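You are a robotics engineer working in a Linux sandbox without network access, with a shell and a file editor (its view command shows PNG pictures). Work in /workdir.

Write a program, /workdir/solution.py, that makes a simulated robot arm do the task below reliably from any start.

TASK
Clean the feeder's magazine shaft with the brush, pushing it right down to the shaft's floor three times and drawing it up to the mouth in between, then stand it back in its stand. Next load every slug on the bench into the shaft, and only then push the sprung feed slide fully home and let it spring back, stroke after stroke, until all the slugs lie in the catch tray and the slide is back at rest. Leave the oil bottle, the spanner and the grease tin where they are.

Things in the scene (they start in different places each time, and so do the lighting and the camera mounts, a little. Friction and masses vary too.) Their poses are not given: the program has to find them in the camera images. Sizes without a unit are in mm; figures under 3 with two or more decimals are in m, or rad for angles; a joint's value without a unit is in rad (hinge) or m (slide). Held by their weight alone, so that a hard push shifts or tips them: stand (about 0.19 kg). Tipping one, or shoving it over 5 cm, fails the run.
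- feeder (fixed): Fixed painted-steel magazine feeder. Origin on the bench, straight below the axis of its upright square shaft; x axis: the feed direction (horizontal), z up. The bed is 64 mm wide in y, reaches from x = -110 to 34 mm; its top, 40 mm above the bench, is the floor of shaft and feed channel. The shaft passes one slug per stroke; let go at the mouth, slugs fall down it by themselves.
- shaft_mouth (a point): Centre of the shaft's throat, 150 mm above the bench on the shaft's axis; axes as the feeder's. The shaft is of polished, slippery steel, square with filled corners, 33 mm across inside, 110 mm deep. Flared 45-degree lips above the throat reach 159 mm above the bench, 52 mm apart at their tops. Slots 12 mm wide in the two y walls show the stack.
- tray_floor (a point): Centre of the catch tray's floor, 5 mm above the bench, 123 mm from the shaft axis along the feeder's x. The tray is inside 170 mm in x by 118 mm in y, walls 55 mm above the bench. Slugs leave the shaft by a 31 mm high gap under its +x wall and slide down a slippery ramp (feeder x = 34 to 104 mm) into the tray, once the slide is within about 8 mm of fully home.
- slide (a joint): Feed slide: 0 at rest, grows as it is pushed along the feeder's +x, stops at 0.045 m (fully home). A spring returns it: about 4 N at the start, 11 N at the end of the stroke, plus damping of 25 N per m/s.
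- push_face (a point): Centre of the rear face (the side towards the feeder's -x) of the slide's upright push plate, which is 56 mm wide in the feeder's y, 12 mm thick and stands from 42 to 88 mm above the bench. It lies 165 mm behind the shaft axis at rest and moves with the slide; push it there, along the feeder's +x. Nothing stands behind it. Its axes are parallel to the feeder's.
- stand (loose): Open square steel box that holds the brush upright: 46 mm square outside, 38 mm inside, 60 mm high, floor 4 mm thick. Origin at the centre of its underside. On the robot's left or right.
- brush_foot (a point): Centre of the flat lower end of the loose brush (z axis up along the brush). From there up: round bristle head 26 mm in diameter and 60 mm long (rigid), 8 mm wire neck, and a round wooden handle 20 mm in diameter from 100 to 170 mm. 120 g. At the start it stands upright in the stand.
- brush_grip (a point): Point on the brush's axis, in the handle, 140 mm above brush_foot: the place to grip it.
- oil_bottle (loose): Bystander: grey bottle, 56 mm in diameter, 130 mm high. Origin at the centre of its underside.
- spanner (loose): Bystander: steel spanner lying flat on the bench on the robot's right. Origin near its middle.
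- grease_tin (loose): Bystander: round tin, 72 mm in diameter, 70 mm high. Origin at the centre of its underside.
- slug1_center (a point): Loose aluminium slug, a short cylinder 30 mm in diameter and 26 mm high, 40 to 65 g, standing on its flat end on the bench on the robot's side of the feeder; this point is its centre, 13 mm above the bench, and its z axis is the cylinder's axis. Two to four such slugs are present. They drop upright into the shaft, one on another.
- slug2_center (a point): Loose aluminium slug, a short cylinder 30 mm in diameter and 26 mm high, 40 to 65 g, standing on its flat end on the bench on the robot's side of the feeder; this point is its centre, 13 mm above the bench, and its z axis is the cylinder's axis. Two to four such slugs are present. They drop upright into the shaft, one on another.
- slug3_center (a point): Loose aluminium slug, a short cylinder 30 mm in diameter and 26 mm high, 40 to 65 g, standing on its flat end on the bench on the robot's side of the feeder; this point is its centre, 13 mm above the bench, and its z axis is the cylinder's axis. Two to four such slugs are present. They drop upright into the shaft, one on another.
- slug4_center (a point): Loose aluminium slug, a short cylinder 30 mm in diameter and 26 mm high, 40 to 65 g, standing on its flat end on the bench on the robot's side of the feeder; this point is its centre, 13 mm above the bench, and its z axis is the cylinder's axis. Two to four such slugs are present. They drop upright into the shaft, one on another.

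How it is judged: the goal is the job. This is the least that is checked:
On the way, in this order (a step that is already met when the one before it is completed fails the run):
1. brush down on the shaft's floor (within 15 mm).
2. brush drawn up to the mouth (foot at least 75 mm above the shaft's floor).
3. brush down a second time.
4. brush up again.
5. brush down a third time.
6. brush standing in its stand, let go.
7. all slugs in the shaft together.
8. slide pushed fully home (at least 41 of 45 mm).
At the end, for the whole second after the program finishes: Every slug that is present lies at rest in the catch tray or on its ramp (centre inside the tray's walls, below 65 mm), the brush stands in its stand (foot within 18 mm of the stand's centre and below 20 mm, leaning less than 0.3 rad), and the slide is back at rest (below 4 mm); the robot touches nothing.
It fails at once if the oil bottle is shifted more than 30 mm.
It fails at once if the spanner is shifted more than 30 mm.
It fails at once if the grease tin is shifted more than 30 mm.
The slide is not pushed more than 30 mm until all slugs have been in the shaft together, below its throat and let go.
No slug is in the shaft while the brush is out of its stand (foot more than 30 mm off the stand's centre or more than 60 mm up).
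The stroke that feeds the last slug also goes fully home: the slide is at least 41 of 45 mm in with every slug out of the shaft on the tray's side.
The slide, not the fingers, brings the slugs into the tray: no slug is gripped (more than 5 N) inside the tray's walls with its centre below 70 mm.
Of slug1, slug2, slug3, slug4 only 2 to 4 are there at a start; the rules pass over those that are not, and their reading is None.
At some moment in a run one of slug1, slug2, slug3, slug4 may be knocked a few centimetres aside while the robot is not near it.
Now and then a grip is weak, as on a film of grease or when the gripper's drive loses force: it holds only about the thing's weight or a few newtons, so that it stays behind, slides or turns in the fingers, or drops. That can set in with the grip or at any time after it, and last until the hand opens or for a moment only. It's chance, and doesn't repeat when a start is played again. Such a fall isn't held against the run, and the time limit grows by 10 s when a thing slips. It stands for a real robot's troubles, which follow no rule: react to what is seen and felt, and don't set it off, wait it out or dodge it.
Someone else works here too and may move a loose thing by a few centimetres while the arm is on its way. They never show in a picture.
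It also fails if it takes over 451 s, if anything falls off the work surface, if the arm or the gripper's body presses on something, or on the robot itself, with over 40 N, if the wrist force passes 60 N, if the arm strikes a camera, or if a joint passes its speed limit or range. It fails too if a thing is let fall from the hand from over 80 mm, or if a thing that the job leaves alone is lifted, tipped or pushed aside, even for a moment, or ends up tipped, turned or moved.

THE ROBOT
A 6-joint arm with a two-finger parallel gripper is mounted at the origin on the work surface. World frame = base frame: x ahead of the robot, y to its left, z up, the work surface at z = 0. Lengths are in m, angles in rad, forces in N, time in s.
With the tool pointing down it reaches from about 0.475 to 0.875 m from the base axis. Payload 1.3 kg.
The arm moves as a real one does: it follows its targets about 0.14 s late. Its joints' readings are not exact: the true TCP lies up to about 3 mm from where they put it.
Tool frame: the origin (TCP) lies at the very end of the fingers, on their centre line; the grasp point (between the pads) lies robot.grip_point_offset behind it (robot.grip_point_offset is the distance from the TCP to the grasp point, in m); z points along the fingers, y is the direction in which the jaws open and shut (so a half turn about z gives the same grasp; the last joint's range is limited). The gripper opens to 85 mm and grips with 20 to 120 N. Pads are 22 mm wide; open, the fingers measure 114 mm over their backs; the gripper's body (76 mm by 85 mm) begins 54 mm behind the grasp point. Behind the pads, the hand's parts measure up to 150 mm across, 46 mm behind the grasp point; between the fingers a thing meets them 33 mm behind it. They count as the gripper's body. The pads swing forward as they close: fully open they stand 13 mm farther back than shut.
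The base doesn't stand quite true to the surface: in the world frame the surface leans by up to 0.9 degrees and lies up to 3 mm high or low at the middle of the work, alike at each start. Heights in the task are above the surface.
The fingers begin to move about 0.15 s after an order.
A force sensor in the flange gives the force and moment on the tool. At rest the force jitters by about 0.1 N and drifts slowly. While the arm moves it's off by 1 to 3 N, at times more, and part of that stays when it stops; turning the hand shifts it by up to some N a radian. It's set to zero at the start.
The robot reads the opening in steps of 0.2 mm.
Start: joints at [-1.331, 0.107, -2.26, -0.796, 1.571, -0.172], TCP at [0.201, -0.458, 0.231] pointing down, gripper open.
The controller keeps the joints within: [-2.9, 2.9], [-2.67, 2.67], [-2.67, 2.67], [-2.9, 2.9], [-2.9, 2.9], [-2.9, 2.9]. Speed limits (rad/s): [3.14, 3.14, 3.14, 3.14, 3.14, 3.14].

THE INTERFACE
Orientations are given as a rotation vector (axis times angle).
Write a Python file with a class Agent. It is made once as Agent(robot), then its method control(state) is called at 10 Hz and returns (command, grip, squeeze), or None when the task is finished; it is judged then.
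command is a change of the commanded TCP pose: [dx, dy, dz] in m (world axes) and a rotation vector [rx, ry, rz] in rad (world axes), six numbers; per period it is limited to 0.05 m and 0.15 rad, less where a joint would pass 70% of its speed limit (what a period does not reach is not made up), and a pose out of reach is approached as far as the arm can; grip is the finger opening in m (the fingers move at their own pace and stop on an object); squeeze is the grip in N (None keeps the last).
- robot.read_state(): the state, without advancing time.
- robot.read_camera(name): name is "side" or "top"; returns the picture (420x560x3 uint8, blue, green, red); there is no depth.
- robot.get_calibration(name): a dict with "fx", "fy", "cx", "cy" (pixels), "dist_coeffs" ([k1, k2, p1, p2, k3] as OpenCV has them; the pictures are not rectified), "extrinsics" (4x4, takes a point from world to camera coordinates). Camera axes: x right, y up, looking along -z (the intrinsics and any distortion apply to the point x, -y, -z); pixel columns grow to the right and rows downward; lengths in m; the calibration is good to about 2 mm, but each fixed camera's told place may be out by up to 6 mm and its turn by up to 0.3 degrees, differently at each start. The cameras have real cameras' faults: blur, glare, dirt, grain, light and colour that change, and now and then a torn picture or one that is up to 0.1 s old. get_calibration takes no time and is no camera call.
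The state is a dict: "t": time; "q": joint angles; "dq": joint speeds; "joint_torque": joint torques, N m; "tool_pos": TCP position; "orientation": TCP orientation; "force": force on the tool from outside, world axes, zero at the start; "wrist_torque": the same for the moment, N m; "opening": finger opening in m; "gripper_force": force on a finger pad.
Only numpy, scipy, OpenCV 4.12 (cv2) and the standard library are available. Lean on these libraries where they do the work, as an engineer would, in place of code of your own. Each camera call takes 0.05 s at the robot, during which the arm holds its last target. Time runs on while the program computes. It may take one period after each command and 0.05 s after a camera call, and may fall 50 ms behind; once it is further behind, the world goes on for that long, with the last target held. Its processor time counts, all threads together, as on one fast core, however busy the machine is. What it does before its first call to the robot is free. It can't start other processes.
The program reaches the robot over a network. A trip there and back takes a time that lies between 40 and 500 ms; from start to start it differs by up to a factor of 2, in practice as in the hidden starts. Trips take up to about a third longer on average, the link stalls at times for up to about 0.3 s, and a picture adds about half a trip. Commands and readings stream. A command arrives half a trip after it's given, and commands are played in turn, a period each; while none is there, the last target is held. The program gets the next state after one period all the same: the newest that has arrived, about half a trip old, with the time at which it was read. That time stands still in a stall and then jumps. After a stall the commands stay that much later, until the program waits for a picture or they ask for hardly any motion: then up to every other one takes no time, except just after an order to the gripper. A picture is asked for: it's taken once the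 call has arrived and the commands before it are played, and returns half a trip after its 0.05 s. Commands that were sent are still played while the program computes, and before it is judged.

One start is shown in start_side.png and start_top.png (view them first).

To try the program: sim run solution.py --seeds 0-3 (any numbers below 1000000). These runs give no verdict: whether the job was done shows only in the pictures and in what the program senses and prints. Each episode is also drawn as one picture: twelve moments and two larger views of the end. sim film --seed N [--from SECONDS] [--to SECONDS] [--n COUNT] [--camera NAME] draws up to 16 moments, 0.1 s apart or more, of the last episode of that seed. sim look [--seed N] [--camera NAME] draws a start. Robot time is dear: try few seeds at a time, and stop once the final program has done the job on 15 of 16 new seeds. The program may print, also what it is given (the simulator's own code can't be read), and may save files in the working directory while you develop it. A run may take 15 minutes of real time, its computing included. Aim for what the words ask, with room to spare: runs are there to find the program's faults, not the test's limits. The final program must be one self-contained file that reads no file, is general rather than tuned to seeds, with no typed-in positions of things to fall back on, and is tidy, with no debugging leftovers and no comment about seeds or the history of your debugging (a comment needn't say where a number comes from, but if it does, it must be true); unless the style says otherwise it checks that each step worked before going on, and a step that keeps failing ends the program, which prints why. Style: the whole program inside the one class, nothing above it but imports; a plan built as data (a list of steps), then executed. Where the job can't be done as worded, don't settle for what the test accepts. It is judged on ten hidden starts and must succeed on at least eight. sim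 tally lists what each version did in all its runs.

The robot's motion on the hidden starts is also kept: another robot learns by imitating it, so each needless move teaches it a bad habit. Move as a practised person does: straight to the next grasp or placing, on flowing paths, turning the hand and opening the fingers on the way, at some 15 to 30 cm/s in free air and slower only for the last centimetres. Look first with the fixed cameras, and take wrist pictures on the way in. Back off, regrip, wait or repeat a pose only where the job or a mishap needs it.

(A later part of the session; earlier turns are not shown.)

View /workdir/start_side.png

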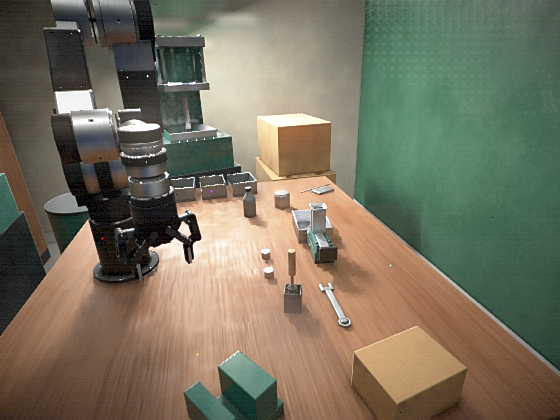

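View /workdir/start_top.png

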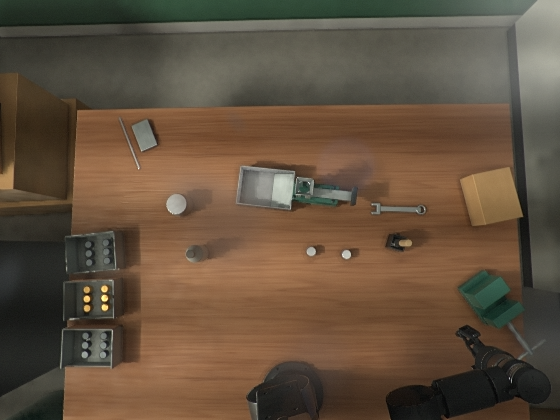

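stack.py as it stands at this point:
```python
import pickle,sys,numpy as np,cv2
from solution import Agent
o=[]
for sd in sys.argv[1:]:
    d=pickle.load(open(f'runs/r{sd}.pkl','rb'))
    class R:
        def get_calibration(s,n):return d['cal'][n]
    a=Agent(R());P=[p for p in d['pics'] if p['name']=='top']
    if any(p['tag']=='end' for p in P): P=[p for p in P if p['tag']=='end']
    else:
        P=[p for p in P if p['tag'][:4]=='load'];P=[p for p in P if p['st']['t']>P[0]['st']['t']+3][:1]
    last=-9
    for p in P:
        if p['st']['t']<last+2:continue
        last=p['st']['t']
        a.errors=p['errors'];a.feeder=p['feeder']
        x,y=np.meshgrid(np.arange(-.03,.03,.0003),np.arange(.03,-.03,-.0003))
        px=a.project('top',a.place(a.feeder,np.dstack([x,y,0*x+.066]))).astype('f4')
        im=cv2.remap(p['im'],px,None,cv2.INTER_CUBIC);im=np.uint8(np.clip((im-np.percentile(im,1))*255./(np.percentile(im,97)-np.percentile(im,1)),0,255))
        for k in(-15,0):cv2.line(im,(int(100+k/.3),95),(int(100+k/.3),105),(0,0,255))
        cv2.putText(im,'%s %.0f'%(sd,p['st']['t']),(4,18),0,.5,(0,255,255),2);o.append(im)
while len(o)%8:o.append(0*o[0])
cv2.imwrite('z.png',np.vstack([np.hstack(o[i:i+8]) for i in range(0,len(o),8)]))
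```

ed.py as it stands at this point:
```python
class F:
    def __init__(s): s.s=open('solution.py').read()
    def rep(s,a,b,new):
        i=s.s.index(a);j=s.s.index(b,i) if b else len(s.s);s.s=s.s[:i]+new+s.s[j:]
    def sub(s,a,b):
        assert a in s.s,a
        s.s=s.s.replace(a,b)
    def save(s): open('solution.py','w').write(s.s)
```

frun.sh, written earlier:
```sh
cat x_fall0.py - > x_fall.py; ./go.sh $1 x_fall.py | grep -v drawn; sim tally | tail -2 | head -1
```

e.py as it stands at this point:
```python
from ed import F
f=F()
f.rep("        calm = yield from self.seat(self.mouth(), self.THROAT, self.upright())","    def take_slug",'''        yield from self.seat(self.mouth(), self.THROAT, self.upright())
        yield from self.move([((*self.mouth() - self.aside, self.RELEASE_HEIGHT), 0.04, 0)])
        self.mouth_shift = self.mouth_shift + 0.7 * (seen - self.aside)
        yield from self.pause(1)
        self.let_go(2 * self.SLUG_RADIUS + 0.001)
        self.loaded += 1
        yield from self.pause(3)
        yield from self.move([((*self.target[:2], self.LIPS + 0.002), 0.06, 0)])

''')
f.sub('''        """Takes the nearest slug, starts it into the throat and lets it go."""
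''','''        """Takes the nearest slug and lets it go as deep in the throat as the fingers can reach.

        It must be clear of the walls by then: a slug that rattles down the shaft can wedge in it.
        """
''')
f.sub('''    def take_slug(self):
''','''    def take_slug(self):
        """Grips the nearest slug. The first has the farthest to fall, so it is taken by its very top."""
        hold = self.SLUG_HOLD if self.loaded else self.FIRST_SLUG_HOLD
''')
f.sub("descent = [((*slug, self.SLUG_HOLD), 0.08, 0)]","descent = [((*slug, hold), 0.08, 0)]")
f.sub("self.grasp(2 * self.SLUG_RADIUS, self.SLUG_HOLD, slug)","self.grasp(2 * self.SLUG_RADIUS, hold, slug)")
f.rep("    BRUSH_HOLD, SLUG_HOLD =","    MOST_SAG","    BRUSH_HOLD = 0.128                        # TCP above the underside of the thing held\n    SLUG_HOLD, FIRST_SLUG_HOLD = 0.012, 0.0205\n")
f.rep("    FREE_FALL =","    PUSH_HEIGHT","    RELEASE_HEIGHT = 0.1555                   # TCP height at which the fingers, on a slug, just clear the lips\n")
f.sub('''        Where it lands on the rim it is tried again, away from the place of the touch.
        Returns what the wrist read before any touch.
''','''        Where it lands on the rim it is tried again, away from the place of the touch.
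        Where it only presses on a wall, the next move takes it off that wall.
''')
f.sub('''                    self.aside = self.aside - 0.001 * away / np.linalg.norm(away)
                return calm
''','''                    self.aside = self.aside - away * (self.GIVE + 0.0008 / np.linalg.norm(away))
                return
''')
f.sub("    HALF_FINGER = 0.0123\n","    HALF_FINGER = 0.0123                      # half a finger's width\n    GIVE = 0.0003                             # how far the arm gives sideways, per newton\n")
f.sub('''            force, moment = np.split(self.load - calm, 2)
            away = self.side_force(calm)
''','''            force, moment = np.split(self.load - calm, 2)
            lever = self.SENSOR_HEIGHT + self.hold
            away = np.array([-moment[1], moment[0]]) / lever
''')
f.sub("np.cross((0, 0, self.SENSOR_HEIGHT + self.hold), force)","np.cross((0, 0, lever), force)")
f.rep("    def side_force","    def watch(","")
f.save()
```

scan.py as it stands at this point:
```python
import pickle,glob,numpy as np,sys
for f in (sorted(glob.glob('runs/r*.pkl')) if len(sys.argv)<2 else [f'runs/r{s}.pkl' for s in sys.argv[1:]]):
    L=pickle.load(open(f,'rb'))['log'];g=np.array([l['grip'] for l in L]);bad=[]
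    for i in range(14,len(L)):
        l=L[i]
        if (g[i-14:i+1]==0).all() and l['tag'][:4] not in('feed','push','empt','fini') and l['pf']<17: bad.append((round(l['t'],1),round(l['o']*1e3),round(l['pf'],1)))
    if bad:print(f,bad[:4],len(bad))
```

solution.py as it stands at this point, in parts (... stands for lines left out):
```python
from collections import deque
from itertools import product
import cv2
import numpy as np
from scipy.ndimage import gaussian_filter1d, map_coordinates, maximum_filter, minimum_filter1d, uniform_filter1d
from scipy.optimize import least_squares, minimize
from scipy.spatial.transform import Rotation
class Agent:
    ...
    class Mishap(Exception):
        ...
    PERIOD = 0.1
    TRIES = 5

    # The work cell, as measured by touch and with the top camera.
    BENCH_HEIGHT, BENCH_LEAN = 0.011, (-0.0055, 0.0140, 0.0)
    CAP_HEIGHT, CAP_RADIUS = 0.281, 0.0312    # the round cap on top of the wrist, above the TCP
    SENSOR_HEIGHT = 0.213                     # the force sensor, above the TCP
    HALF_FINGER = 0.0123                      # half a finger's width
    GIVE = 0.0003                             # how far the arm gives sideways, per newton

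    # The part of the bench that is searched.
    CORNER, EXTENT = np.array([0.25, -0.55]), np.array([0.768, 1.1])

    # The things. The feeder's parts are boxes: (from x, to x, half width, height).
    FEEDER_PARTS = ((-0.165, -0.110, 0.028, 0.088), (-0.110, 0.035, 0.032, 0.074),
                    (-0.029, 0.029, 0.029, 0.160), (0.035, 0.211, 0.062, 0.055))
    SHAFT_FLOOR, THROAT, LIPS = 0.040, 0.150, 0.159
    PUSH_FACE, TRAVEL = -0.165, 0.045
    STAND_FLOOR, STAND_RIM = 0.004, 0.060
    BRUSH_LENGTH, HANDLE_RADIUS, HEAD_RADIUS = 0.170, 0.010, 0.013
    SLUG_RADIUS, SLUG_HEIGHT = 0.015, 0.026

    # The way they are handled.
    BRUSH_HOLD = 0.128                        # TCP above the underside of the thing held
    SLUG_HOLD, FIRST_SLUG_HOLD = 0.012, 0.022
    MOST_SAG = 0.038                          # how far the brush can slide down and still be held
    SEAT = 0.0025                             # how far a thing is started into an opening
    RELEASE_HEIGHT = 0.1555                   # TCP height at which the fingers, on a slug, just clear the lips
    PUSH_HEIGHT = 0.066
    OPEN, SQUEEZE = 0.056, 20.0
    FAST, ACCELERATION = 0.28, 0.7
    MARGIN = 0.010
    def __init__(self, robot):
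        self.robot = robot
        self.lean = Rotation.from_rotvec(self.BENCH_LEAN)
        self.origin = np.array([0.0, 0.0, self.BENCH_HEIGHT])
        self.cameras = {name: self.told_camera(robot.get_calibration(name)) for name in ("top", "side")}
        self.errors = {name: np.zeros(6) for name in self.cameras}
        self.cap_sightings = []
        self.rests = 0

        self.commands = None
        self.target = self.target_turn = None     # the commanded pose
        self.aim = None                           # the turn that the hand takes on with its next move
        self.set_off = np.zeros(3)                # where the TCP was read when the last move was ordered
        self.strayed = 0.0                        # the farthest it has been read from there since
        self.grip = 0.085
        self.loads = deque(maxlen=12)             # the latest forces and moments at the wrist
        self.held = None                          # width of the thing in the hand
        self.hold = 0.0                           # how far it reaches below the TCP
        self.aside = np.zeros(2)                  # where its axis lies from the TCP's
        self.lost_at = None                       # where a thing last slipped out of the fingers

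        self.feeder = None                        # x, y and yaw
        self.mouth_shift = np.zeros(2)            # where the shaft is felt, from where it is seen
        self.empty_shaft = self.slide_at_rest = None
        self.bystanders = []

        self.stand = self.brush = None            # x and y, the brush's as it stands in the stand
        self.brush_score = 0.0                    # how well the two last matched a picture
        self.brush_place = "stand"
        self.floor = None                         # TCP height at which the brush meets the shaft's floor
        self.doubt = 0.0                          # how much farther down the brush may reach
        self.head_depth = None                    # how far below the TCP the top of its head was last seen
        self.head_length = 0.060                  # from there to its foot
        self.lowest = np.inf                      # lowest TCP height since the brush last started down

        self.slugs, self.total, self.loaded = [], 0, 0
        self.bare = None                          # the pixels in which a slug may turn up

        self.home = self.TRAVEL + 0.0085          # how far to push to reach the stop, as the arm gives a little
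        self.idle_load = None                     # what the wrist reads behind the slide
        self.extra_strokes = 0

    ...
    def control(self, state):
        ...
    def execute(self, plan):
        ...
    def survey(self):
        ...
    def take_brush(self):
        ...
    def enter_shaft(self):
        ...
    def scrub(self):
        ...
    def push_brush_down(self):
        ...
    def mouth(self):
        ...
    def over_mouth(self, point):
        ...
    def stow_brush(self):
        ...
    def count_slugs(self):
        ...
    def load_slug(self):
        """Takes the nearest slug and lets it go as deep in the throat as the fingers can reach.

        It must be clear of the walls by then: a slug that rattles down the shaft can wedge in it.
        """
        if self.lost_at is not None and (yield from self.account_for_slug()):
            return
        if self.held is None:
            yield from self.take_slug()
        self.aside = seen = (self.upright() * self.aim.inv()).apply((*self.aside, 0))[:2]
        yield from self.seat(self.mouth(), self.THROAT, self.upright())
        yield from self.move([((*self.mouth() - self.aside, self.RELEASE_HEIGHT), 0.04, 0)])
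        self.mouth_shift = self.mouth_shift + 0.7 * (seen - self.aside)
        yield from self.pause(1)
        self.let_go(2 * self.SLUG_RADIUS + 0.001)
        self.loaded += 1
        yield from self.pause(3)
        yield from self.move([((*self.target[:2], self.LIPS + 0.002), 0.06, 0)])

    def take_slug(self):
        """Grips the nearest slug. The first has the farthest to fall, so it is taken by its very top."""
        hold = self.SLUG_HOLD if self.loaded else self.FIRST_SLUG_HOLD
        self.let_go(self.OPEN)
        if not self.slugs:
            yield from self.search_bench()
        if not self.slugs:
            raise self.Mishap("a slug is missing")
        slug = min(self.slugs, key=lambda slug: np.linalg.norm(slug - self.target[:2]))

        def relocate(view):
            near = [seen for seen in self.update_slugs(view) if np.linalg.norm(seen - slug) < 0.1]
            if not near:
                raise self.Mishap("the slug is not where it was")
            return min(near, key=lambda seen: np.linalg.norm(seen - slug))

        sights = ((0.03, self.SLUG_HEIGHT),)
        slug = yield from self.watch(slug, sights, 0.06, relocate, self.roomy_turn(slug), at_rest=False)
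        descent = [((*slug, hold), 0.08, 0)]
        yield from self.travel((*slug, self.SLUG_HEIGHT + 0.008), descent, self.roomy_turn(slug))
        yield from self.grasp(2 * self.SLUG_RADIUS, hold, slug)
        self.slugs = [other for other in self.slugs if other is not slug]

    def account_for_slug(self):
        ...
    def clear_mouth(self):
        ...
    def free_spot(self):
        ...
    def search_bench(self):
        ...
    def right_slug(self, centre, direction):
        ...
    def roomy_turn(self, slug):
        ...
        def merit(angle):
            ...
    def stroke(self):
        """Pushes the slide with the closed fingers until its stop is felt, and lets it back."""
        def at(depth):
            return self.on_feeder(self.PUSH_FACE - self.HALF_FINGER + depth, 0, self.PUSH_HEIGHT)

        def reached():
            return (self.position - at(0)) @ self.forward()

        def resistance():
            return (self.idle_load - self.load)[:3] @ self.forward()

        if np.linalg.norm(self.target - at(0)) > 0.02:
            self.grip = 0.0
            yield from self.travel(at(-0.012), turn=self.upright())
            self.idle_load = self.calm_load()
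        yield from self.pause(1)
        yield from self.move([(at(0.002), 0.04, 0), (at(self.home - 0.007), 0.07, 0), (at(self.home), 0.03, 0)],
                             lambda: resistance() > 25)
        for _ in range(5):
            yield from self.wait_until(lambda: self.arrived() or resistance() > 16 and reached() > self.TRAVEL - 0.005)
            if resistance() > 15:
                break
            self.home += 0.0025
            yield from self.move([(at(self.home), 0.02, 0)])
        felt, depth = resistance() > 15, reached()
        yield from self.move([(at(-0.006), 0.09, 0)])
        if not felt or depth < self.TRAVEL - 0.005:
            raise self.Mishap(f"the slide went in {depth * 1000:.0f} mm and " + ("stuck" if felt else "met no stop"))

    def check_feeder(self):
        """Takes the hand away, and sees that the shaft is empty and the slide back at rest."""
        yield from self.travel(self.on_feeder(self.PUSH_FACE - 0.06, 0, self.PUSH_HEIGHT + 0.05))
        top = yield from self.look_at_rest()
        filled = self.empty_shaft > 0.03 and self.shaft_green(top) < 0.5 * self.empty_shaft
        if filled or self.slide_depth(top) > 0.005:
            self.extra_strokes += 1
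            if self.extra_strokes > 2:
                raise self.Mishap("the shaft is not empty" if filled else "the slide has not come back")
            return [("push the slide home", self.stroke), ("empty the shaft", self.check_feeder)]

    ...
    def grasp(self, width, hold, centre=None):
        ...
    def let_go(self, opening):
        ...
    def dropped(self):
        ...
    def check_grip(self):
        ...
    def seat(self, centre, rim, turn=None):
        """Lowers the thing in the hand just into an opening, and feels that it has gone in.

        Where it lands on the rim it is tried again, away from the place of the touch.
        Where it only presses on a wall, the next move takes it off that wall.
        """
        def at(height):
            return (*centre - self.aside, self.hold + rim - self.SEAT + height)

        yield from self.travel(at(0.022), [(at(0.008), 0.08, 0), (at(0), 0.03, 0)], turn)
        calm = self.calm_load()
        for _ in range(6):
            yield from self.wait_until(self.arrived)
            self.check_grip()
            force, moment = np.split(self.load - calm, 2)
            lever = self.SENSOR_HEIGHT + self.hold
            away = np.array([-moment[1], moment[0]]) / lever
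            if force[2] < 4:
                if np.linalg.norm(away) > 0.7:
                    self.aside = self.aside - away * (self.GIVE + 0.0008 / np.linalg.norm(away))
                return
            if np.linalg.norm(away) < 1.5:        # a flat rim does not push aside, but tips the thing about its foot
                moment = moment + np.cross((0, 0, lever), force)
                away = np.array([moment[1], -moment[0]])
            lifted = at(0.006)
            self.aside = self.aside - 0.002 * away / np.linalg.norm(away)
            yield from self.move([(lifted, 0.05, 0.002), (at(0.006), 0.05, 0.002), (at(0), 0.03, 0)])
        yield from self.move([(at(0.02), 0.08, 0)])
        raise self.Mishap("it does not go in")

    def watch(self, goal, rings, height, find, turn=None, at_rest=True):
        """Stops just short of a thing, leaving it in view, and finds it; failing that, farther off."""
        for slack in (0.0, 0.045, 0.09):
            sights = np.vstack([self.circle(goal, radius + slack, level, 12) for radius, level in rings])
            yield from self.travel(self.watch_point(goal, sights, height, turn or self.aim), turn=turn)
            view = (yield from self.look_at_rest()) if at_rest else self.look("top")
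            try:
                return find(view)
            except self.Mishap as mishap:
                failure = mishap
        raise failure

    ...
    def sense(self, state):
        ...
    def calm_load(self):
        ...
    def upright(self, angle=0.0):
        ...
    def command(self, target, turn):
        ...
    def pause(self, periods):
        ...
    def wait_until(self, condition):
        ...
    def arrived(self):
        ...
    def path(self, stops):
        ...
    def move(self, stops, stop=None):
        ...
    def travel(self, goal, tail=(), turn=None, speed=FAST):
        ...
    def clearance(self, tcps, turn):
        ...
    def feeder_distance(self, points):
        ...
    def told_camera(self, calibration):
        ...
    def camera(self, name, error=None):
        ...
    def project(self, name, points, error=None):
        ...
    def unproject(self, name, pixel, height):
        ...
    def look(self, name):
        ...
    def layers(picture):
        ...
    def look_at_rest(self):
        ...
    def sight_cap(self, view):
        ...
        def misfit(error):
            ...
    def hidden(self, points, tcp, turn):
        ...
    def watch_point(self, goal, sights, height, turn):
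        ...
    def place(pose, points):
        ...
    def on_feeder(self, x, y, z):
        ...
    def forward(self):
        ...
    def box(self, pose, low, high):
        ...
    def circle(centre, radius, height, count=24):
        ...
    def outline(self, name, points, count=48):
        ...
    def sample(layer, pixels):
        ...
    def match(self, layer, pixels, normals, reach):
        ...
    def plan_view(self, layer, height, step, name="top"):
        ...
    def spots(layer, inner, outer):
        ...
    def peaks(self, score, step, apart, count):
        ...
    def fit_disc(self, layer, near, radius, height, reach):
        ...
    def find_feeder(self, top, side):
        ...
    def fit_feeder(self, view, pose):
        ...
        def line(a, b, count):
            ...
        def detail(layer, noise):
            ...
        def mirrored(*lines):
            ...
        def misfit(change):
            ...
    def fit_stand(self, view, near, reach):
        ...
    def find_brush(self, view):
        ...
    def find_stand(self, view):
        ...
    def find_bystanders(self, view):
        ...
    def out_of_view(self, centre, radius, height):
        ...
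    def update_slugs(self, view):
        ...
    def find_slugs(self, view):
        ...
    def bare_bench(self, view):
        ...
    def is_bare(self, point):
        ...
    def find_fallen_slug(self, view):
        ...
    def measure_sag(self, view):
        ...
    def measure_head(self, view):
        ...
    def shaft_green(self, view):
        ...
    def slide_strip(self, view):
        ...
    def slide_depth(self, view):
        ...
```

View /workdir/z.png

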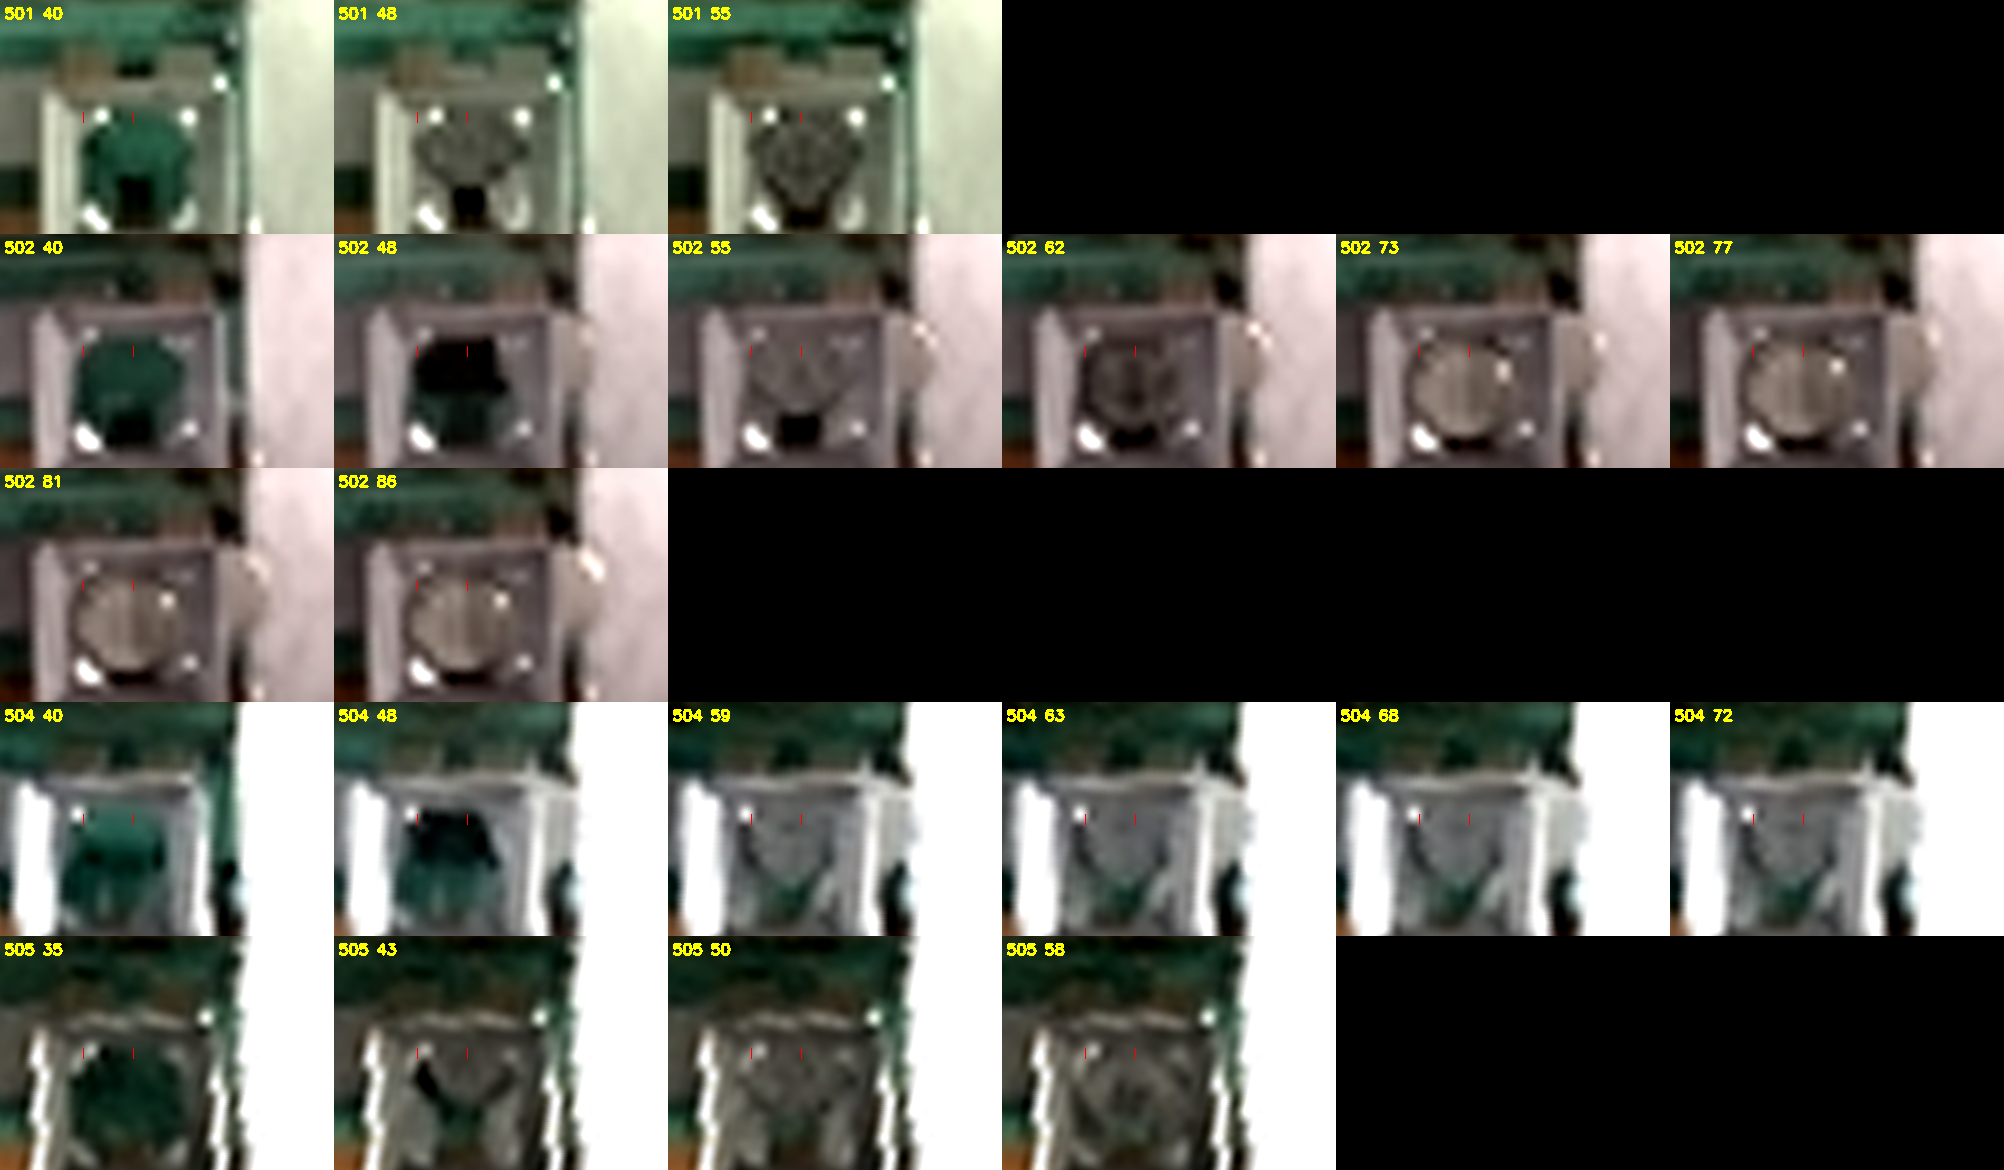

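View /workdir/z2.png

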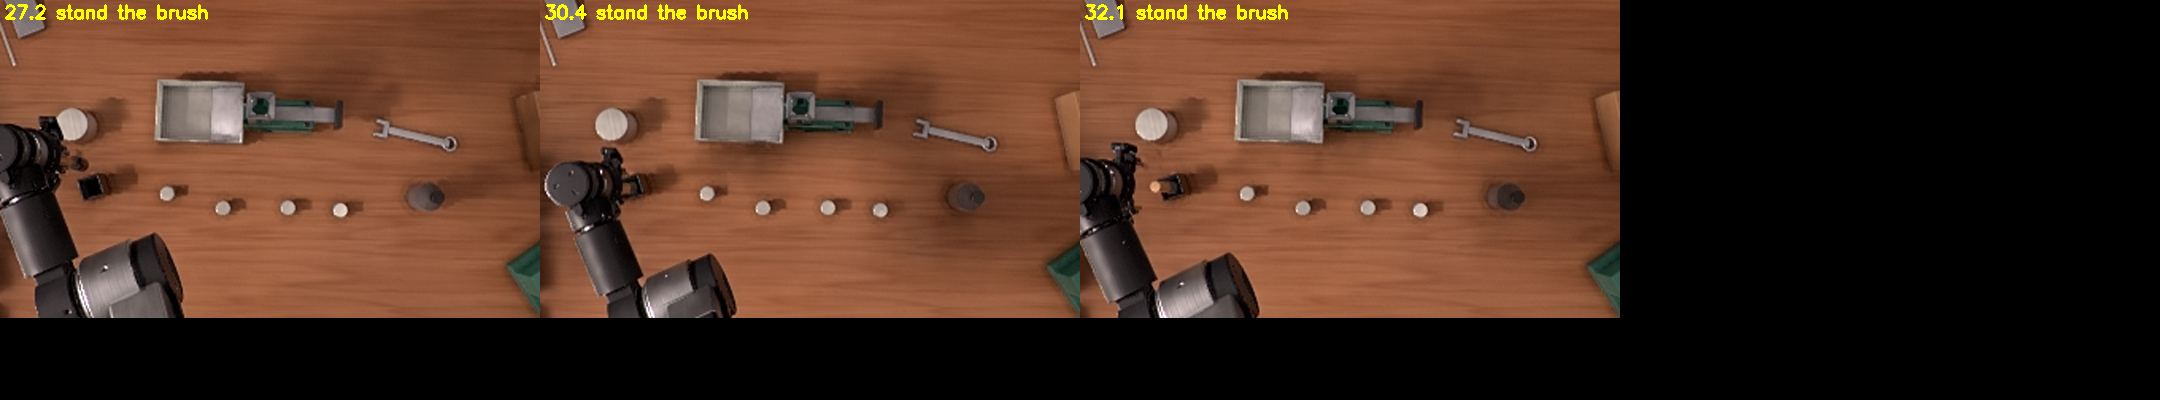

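```bash
cd /workdir && cat > x_g.py <<'E'
    def push(s):
        at=lambda d:s.on_feeder(s.PUSH_FACE-s.HALF_FINGER+d,0,.066)
        c=s.calm_load();r=lambda:(c-s.load)[:3]@s.forward();P=[0]
        def st():P.append(r());return r()>14
        for k in range(3):
            j=yield from s.move([(at(-.001),.05,0),(at(.015),.008,0)],st)
            if not j:break
            for i in range(8):st();yield from s.pause(1)
            yield from s.move([(at(-.008),.06,0)]);yield from s.pause(8)
        print('push',k,j,round(max(P),1))
        if j: raise SystemError
        yield from s.move([(at(.051),.05,0)]);yield from s.pause(2);yield from s.move([(at(-.02),.1,0)])
E
bash frun.sh 502,501 < x_g.py; for s in 501 502; do cp runs/r$s.pkl runs/r${s}h.pkl; done;  (cat x_g.py; echo "    FIRST_SLUG_HOLD=.02;RELEASE_HEIGHT=.155") | bash frun.sh 502,501,504,505; python3 stack.py 501h 502h 501 502 504 505
```

View /workdir/z.png

```text
seed 502: ran (66.44 s, 0.82 s of it while the program computed)
  peaks : {'wrist_N': 20.71, 'joint_speed': 0.41}; upsets: ['slug1 was moved 20 mm at 7.5 s', 'slug1 knocked at 48.8 s']
    push 0 False 7.2
    push 0 False 7.3
    push 0 False 7.8
    push 0 False 6.8
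    Done after 64.8 s: shaft brushed, 1 slugs fed into the tray.
seed 501: ran (54.5 s, 0.79 s of it while the program computed)
  peaks : {'wrist_N': 15.51, 'joint_speed': 0.36}; upsets: ['slug3 knocked at 11.9 s']
    push 0 False 7.4
    push 0 False 6.9
    push 0 False 6.8
    Done after 52.7 s: shaft brushed, 1 slugs fed into the tray.
2 run
version 45, dev.py: 4 runs, on seeds 501-502,504-505; peak wrist force 27 N, highest fall 63 mm, largest shift of a thing to be left alone 0 mm
seed 502: ran (66.13 s, 0.85 s of it while the program computed)
  peaks : {'wrist_N': 20.89, 'joint_speed': 0.41}; upsets: ['slug1 was moved 20 mm at 7.5 s', 'slug1 knocked at 48.8 s']
    push 0 False 7.5
    push 0 False 7.3
    push 0 False 8.0
    push 0 False 6.9
    Done after 64.5 s: shaft brushed, 1 slugs fed into the tray.
seed 501: ran (54.42 s, 0.78 s of it while the program computed)
  peaks : {'wrist_N': 15.82, 'joint_speed': 0.36}; upsets: ['slug3 knocked at 11.9 s']
    push 0 False 7.2
    push 0 False 6.0
    push 0 False 6.7
    Done after 52.6 s: shaft brushed, 1 slugs fed into the tray.
seed 504: ran (37.29 s, 0.68 s of it while the program computed)
  peaks : {'wrist_N': 33.08, 'joint_speed': 0.38}
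    push 0 False 7.3
    push 0 False 7.4
    Done after 35.6 s: shaft brushed, 1 slugs fed into the tray.
seed 505: ran (72.82 s, 0.87 s of it while the program computed)
  peaks : {'wrist_N': 26.37, 'joint_speed': 0.36}; upsets: ['slug4 knocked at 23.6 s']
    push 0 False 6.8
    push 0 False 7.5
    41.8 s, get: it has slipped out of the fingers.
    push 0 False 7.7
    push 0 False 7.1
    Done after 71.1 s: shaft brushed, 1 slugs fed into the tray.
4 run
version 46, dev.py: 2 runs, on seeds 501-502; peak wrist force 21 N, highest fall 75 mm, largest shift of a thing to be left alone 0 mm
```

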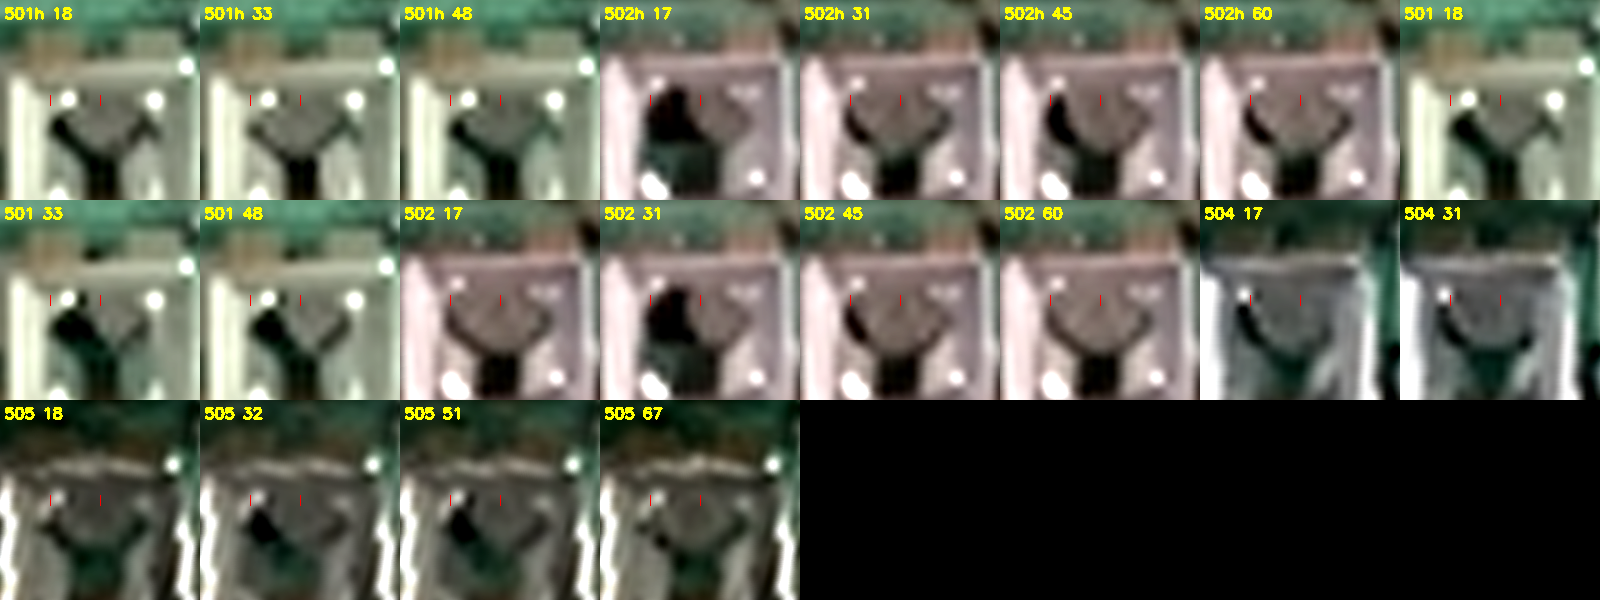

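```bash
cd /workdir && cat > x_p.py <<'E'
    FIRST_SLUG_HOLD=.02;RELEASE_HEIGHT=.1555;n=0
    def wall(s,d,c):
        p=lambda:-(np.array([-(s.load-c)[4],(s.load-c)[3]])/.233)@d[:2]
        t0=s.target.copy()
        j=yield from s.move([(s.target+.006*d,.0025,0)],lambda:p()>.7)
        w=s.position@d-p()*.00014
        yield from s.move([(t0,.02,0)]);yield from s.pause(7)
        return w if j else np.nan
    def load_slug(s):
        s.loaded=0
        if s.lost_at is not None: yield from s.account_for_slug()
        yield from s.take_slug()
        yield from s.seat(s.mouth(),s.THROAT,s.upright())
        yield from s.move([((*s.mouth()-s.aside,.159),.04,0)]);yield from s.pause(7);c=s.load.copy();f=s.forward();y=np.cross((0,0,1),f);p0=s.position.copy()
        fr=yield from s.wall(f,c);re=-(yield from s.wall(-f,c));mid=(fr+re)/2
        off=OFFS[s.n%len(OFFS)];s.n+=1
        yield from s.move([(s.target+f*(mid+off-p0@f)-(0,0,.0035),.02,0)]);yield from s.pause(8)
        print('t %.0f gap %.1f, would have been at %.1f, released at %.1f'%(s.time,(fr-re)*1e3,(p0@f-mid)*1e3,(s.position@f-mid)*1e3),(s.load-c).round(1))
        s.let_go(.031);yield from s.pause(4);yield from s.move([((*s.target[:2],.162),.06,0)])
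E
(cat x_g.py x_p.py; echo "OFFS=(-.0011,.0009)") | bash frun.sh 502,505,406,410; sim tally | tail -2; python3 stack.py 502 505 406 410
```

View /workdir/z.png

```text
seed 502: ran (99.55 s, 0.92 s of it while the program computed)
  peaks : {'wrist_N': 20.45, 'joint_speed': 0.41}; upsets: ['slug1 was moved 20 mm at 7.3 s', 'slug1 knocked at 48.8 s']
    t 19 gap 0.5, would have been at -0.1, released at -0.7 [-1.   4.3  1.5  0.9  0.2 -0. ]
    push 0 False 7.3
    30.9 s, get: it has slipped out of the fingers.
    34.5 s, get: it has slipped out of the fingers.
    t 47 gap 3.3, would have been at -0.7, released at 0.7 [-0.7 -0.2 -0.5  0.   0.  -0. ]
    push 0 False 7.4
    t 68 gap 3.3, would have been at -1.3, released at -1.1 [-0.1 -0.5 -0.2  0.  -0.  -0. ]
    push 0 False 7.6
    t 90 gap 3.3, would have been at -0.6, released at 1.0 [-0.3  0.5  0.3  0.   0.  -0. ]
    push 0 False 7.1
    Done after 97.8 s: shaft brushed, 0 slugs fed into the tray.
seed 505: ran (97.41 s, 0.82 s of it while the program computed)
  peaks : {'wrist_N': 25.13, 'joint_speed': 0.36}; upsets: ['slug4 knocked at 23.6 s']
    t 22 gap 3.4, would have been at -0.5, released at -0.7 [ 0.5 -0.4  0.6  0.  -0.  -0. ]
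    push 0 False 7.5
    t 44 gap 3.4, would have been at 0.6, released at 0.7 [-0.9 -0.1  0.8 -0.   0.1  0. ]
    push 0 False 7.2
    t 66 gap 3.3, would have been at -0.2, released at -0.5 [ 0.3 -0.2 -0.4  0.  -0.  -0. ]
    push 0 False 7.2
    t 88 gap 3.3, would have been at -0.1, released at 1.2 [ 0.2 -0.   1.1  0.  -0.   0. ]
    push 0 False 6.8
    Done after 95.7 s: shaft brushed, 0 slugs fed into the tray.
seed 406: ran (102.47 s, 0.92 s of it while the program computed)
  peaks : {'wrist_N': 15.1, 'joint_speed': 0.42}; upsets: ['slug4 knocked at 22.4 s']
    11.3 s, get: it has slipped out of the fingers.
    t 24 gap 3.3, would have been at -1.2, released at -1.4 [ 0.8  0.6  1.1  0.  -0.2  0. ]
    push 0 False 6.8
    t 45 gap 3.3, would have been at -1.3, released at 0.6 [ 1.1 -0.2  1.1 -0.1 -0.1  0. ]
    push 0 False 7.0
    t 67 gap 3.3, would have been at -0.8, released at -1.0 [ 0.6  0.6  0.6 -0.  -0.1  0. ]
    push 0 False 6.9
    79.8 s, get: it has slipped out of the fingers.
    t 93 gap 3.4, would have been at -0.2, released at 0.9 [ 0.2 -0.2  0.8 -0.  -0.1  0. ]
    push 0 False 7.4
    Done after 100.8 s: shaft brushed, 0 slugs fed into the tray.
seed 410: ran (89.66 s, 0.78 s of it while the program computed)
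  peaks : {'wrist_N': 18.01, 'joint_speed': 0.35}; upsets: ['slug1 knocked at 55.1 s']
    t 22 gap 3.3, would have been at -1.3, released at -1.4 [ 0.3  0.2 -0.4 -0.   0.   0. ]
    push 0 False 6.8
    t 43 gap 3.2, would have been at -1.2, released at 0.6 [ 0.7 -0.2  0.2 -0.1 -0.1  0. ]
    push 0 False 6.7
    t 64 gap 2.7, would have been at -1.1, released at -1.4 [ 0.7 -0.4  0.9  0.  -0.1  0. ]
    push 0 False 7.6
    Traceback (most recent call last):
      File "/workdir/dev.py", line 1065, in control
        try: c=super().control(st)
               ~~~~~~~~~~~~~~~^^^^
      File "/workdir/dev.py", line 112, in control
        command = next(self.commands, None)
      File "/workdir/dev.py", line 121, in execute
        plan[:0] = (yield from step()) or []
                    ^^^^^^^^^^^^^^^^^
      File "/workdir/dev.py", line 1076, in g
        s.tag=n;r=yield from f()
                  ^^^^^^^^^^^^^^
      File "/workdir/dev.py", line 1131, in load_slug
        yield from s.move([(s.target+f*(mid+off-p0@f)-(0,0,.0035),.02,0)]);yield from s.pause(8)
        ^^^^^^^^^^^^^^^^^^^^^^^^^^^^^^^^^^^^^^^^^^^^^^^^^^^^^^^^^^^^^^^^^^
      File "/workdir/dev.py", line 566, in move
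        points, speeds = self.path(stops)
                         ~~~~~~~~~^^^^^^^
      File "/workdir/dev.py", line 552, in path
        piece = np.linspace(pieces[-1][-1], entry, int(np.linalg.norm(entry - pieces[-1][-1]) / 0.001) + 3)[1:]
                                                   ~~~^^^^^^^^^^^^^^^^^^^^^^^^^^^^^^^^^^^^^^^^^^^^^^^^
    ValueError: cannot convert float NaN to integer
4 run
version 47, dev.py: 4 runs, on seeds 501-502,504-505; peak wrist force 33 N, highest fall 70 mm, largest shift of a thing to be left alone 0 mm
version 47, dev.py: 4 runs, on seeds 501-502,504-505; peak wrist force 33 N, highest fall 70 mm, largest shift of a thing to be left alone 0 mm
version 48, dev.py: 4 runs, on seeds 406,410,502,505; peak wrist force 25 N, highest fall 74 mm, largest shift of a thing to be left alone 0 mm
```

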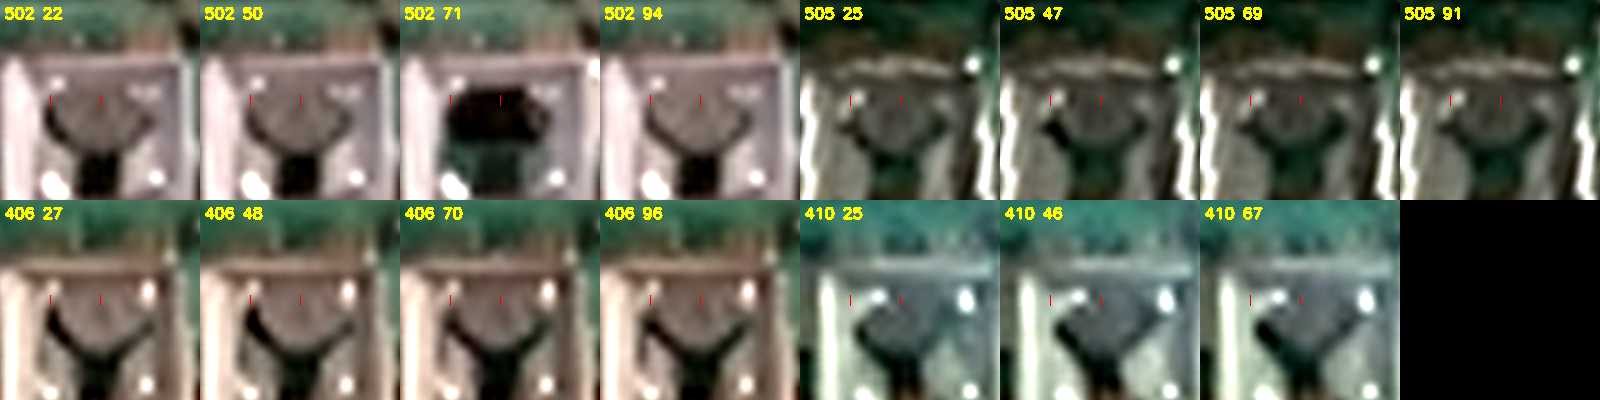

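```bash
cd /workdir && cat > e.py <<'E'
from ed import F
f=F()
f.sub("0.012, 0.022","0.012, 0.020")
f.rep("        yield from self.seat(self.mouth(), self.THROAT, self.upright())","        self.let_go(2 * self.SLUG_RADIUS + 0.001)",'''        calm = yield from self.seat(self.mouth(), self.THROAT, self.upright())
        if not self.loaded:
            yield from self.centre_slug(calm)
        yield from self.move([((*self.mouth() - self.aside, self.RELEASE_HEIGHT), 0.03, 0)])
        self.mouth_shift = self.mouth_shift + 0.7 * (seen - self.aside)
        yield from self.pause(1 if self.loaded else 3)
''')
f.sub('''can reach.

        It must be clear of the walls by then: a slug that rattles down the shaft can wedge in it.
        """
''','''can reach."""
''')
f.sub('''    def take_slug(self):
''','''    def centre_slug(self, calm):
        """Finds the middle of the throat by one touch on its front wall.

        The first slug needs it: dropped close to a wall, it can catch low in the shaft or bounce into the outlet.
        """
        forward = self.forward()[:2]
        axis = self.mouth() - self.aside
        depth = self.LIPS + 0.001
        yield from self.move([((*axis, depth), 0.04, 0.002), ((*axis + 2.2 * self.PLAY * forward, depth), 0.02, 0)])
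        yield from self.wait_until(lambda: self.arrived() and self.position[2] < depth + 0.001)
        yield from self.pause(1)
        self.check_grip()
        if not self.ease_off(self.mouth(), calm):
            self.aside = self.aside - self.PLAY * forward
        self.aside = self.aside - 0.0003 * forward

    def take_slug(self):
''')
f.rep('''            lever = self.SENSOR_HEIGHT + self.hold''','''            lifted = at(0.006)''','''            if force[2] < 4:
                self.ease_off(centre, calm)
                return calm
            away = self.side_force(calm)
            if np.linalg.norm(away) < 1.5:        # a flat rim does not push aside, but tips the thing about its foot
                moment = moment + np.cross((0, 0, self.SENSOR_HEIGHT + self.hold), force)
                away = np.array([moment[1], -moment[0]])
''')
f.sub('''        Where it only presses on a wall, the next move takes it off that wall.
''','''        Returns what the wrist read before any touch.
''')
f.sub('''    def watch(''','''    def side_force(self, calm):
        """The level force on the foot of the thing in the hand, from the moment at the wrist."""
        moment = (self.load - calm)[3:]
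        return np.array([-moment[1], moment[0]]) / (self.SENSOR_HEIGHT + self.hold)

    def ease_off(self, centre, calm):
        """If the thing in the hand presses on a wall, aims the next move clear of that wall and returns True."""
        force = self.side_force(calm)
        pressing = np.linalg.norm(force) > 0.7
        if pressing:
            self.aside = centre - (self.position[:2] + force * (self.GIVE + self.PLAY / np.linalg.norm(force)))
        return pressing

    def watch(''')
f.sub("    GIVE = 0.0003                             # how far the arm gives sideways, per newton\n","    GIVE = 0.00014                            # how far the hand gives sideways, per newton\n")
f.sub("    SLUG_RADIUS, SLUG_HEIGHT = 0.015, 0.026\n","    SLUG_RADIUS, SLUG_HEIGHT = 0.015, 0.026\n    PLAY = 0.0015                             # between a slug and each wall of the shaft\n")
f.sub('''        if np.linalg.norm(self.target - at(0)) > 0.02:
            self.grip = 0.0
            yield from self.travel(at(-0.012), turn=self.upright())
            self.idle_load = self.calm_load()
        yield from self.pause(1)
        yield from self.move([(at(0.002), 0.04, 0), (at(self.home - 0.007), 0.07, 0), (at(self.home), 0.03, 0)],
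                             lambda: resistance() > 25)
        for _ in range(5):
''','''        def stuck():
            return resistance() > (14 if reached() < 0.02 else 25)

        if np.linalg.norm(self.target - at(0)) > 0.02:
            self.grip = 0.0
            yield from self.travel(at(-0.012), turn=self.upright())
            self.idle_load = self.calm_load()
        yield from self.wait_until(lambda: not stuck())
        yield from self.pause(1)
        start = [(at(0.002), 0.04, 0)] if self.strokes else [(at(0), 0.04, 0), (at(0.016), 0.009, 0)]
        if (yield from self.move([*start, (at(self.home - 0.007), 0.07, 0), (at(self.home), 0.03, 0)], stuck)):
            depth = reached()
            yield from self.move([(at(-0.006), 0.09, 0)])
            raise self.Mishap(f"the slide is stuck {depth * 1000:.0f} mm in")
        for _ in range(5):
''')
f.sub('''("stuck" if felt else "met no stop"))
''','''("stuck" if felt else "met no stop"))
        self.strokes += 1
''')
f.sub('''until its stop is felt, and lets it back."""''','''until its stop is felt, and lets it back.

        The first stroke starts slowly, in case a slug has landed askew.
        """''')
f.sub("self.extra_strokes = 0","self.strokes = 0")
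f.sub('''            self.extra_strokes += 1
            if self.extra_strokes > 2:
''','''            if self.strokes >= self.loaded + 2:
''')
f.save()
E
python3 e.py; awk 'length>120' solution.py; sed -n '/def stroke/,/def check_feeder/p' solution.py; cat > t9.py <<'E'
import pickle,glob,numpy as np
from solution import *
for f in sorted(glob.glob('runs/r*.pkl'))+glob.glob('runs/h*.pkl'):
    d=pickle.load(open(f,'rb'))
    class R:
        def get_calibration(s,n):return d['cal'][n]
    a=Agent(R());P=[p for p in d['pics'] if p['name']=='top' and p['tag'][:6]=='stand ']
    if len(P)<2:continue
    o=[]
    for p in(P[0],P[-1]):
        a.errors=p['errors'];v=a.layers(p['im']);st=P[-1]['stand']
        o+=[a.fit_stand(v,st,1)[0]]
    print(f[5:12],np.round(o,2),round(o[1]/o[0],2),'off:',np.round([a.fit_stand(v,st+e,1)[0]/o[0] for e in([.04,0],[-.04,0],[0,.04],[0,-.04])],2))
E
python3 t9.py
```

```text
    def stroke(self):
        """Pushes the slide with the closed fingers until its stop is felt, and lets it back.

        The first stroke starts slowly, in case a slug has landed askew.
        """
        def at(depth):
            return self.on_feeder(self.PUSH_FACE - self.HALF_FINGER + depth, 0, self.PUSH_HEIGHT)

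        def reached():
            return (self.position - at(0)) @ self.forward()

        def resistance():
            return (self.idle_load - self.load)[:3] @ self.forward()

        def stuck():
            return resistance() > (14 if reached() < 0.02 else 25)

        if np.linalg.norm(self.target - at(0)) > 0.02:
            self.grip = 0.0
            yield from self.travel(at(-0.012), turn=self.upright())
            self.idle_load = self.calm_load()
        yield from self.wait_until(lambda: not stuck())
        yield from self.pause(1)
        start = [(at(0.002), 0.04, 0)] if self.strokes else [(at(0), 0.04, 0), (at(0.016), 0.009, 0)]
        if (yield from self.move([*start, (at(self.home - 0.007), 0.07, 0), (at(self.home), 0.03, 0)], stuck)):
            depth = reached()
            yield from self.move([(at(-0.006), 0.09, 0)])
            raise self.Mishap(f"the slide is stuck {depth * 1000:.0f} mm in")
        for _ in range(5):
            yield from self.wait_until(lambda: self.arrived() or resistance() > 16 and reached() > self.TRAVEL - 0.005)
            if resistance() > 15:
                break
            self.home += 0.0025
            yield from self.move([(at(self.home), 0.02, 0)])
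        felt, depth = resistance() > 15, reached()
        yield from self.move([(at(-0.006), 0.09, 0)])
        if not felt or depth < self.TRAVEL - 0.005:
            raise self.Mishap(f"the slide went in {depth * 1000:.0f} mm and " + ("stuck" if felt else "met no stop"))
        self.strokes += 1

    def check_feeder(self):
r0.pkl [0.39 0.27] 0.68 off: [0.01 0.13 0.21 0.2 ]
r11.pkl [0.13 0.07] 0.52 off: [0.1  0.13 0.04 0.08]
r12.pkl [0.42 0.29] 0.7 off: [0.1  0.06 0.27 0.2 ]
r13.pkl [0.36 0.23] 0.63 off: [0.01 0.01 0.15 0.18]
r16.pkl [0.48 0.42] 0.87 off: [0.01 0.03 0.16 0.16]
r19.pkl [0.48 0.28] 0.58 off: [0.1  0.1  0.23 0.08]
r200.pk [0.43 0.23] 0.53 off: [0.03 0.11 0.12 0.18]
r201.pk [0.52 0.26] 0.5 off: [0.05 0.12 0.18 0.09]
r202.pk [0.53 0.39] 0.74 off: [0.04 0.03 0.18 0.48]
r203.pk [0.37 0.29] 0.78 off: [0.1  0.12 0.28 0.1 ]
r5.pkl [0.34 0.19] 0.56 off: [0.07 0.23 0.1  0.28]
r6.pkl [0.52 0.3 ] 0.58 off: [0.05 0.16 0.17 0.13]
r8.pkl [0.52 0.32] 0.62 off: [0.02 0.09 0.12 0.09]
r9.pkl [0.45 0.33] 0.73 off: [0.2  0.22 0.16 0.07]
```

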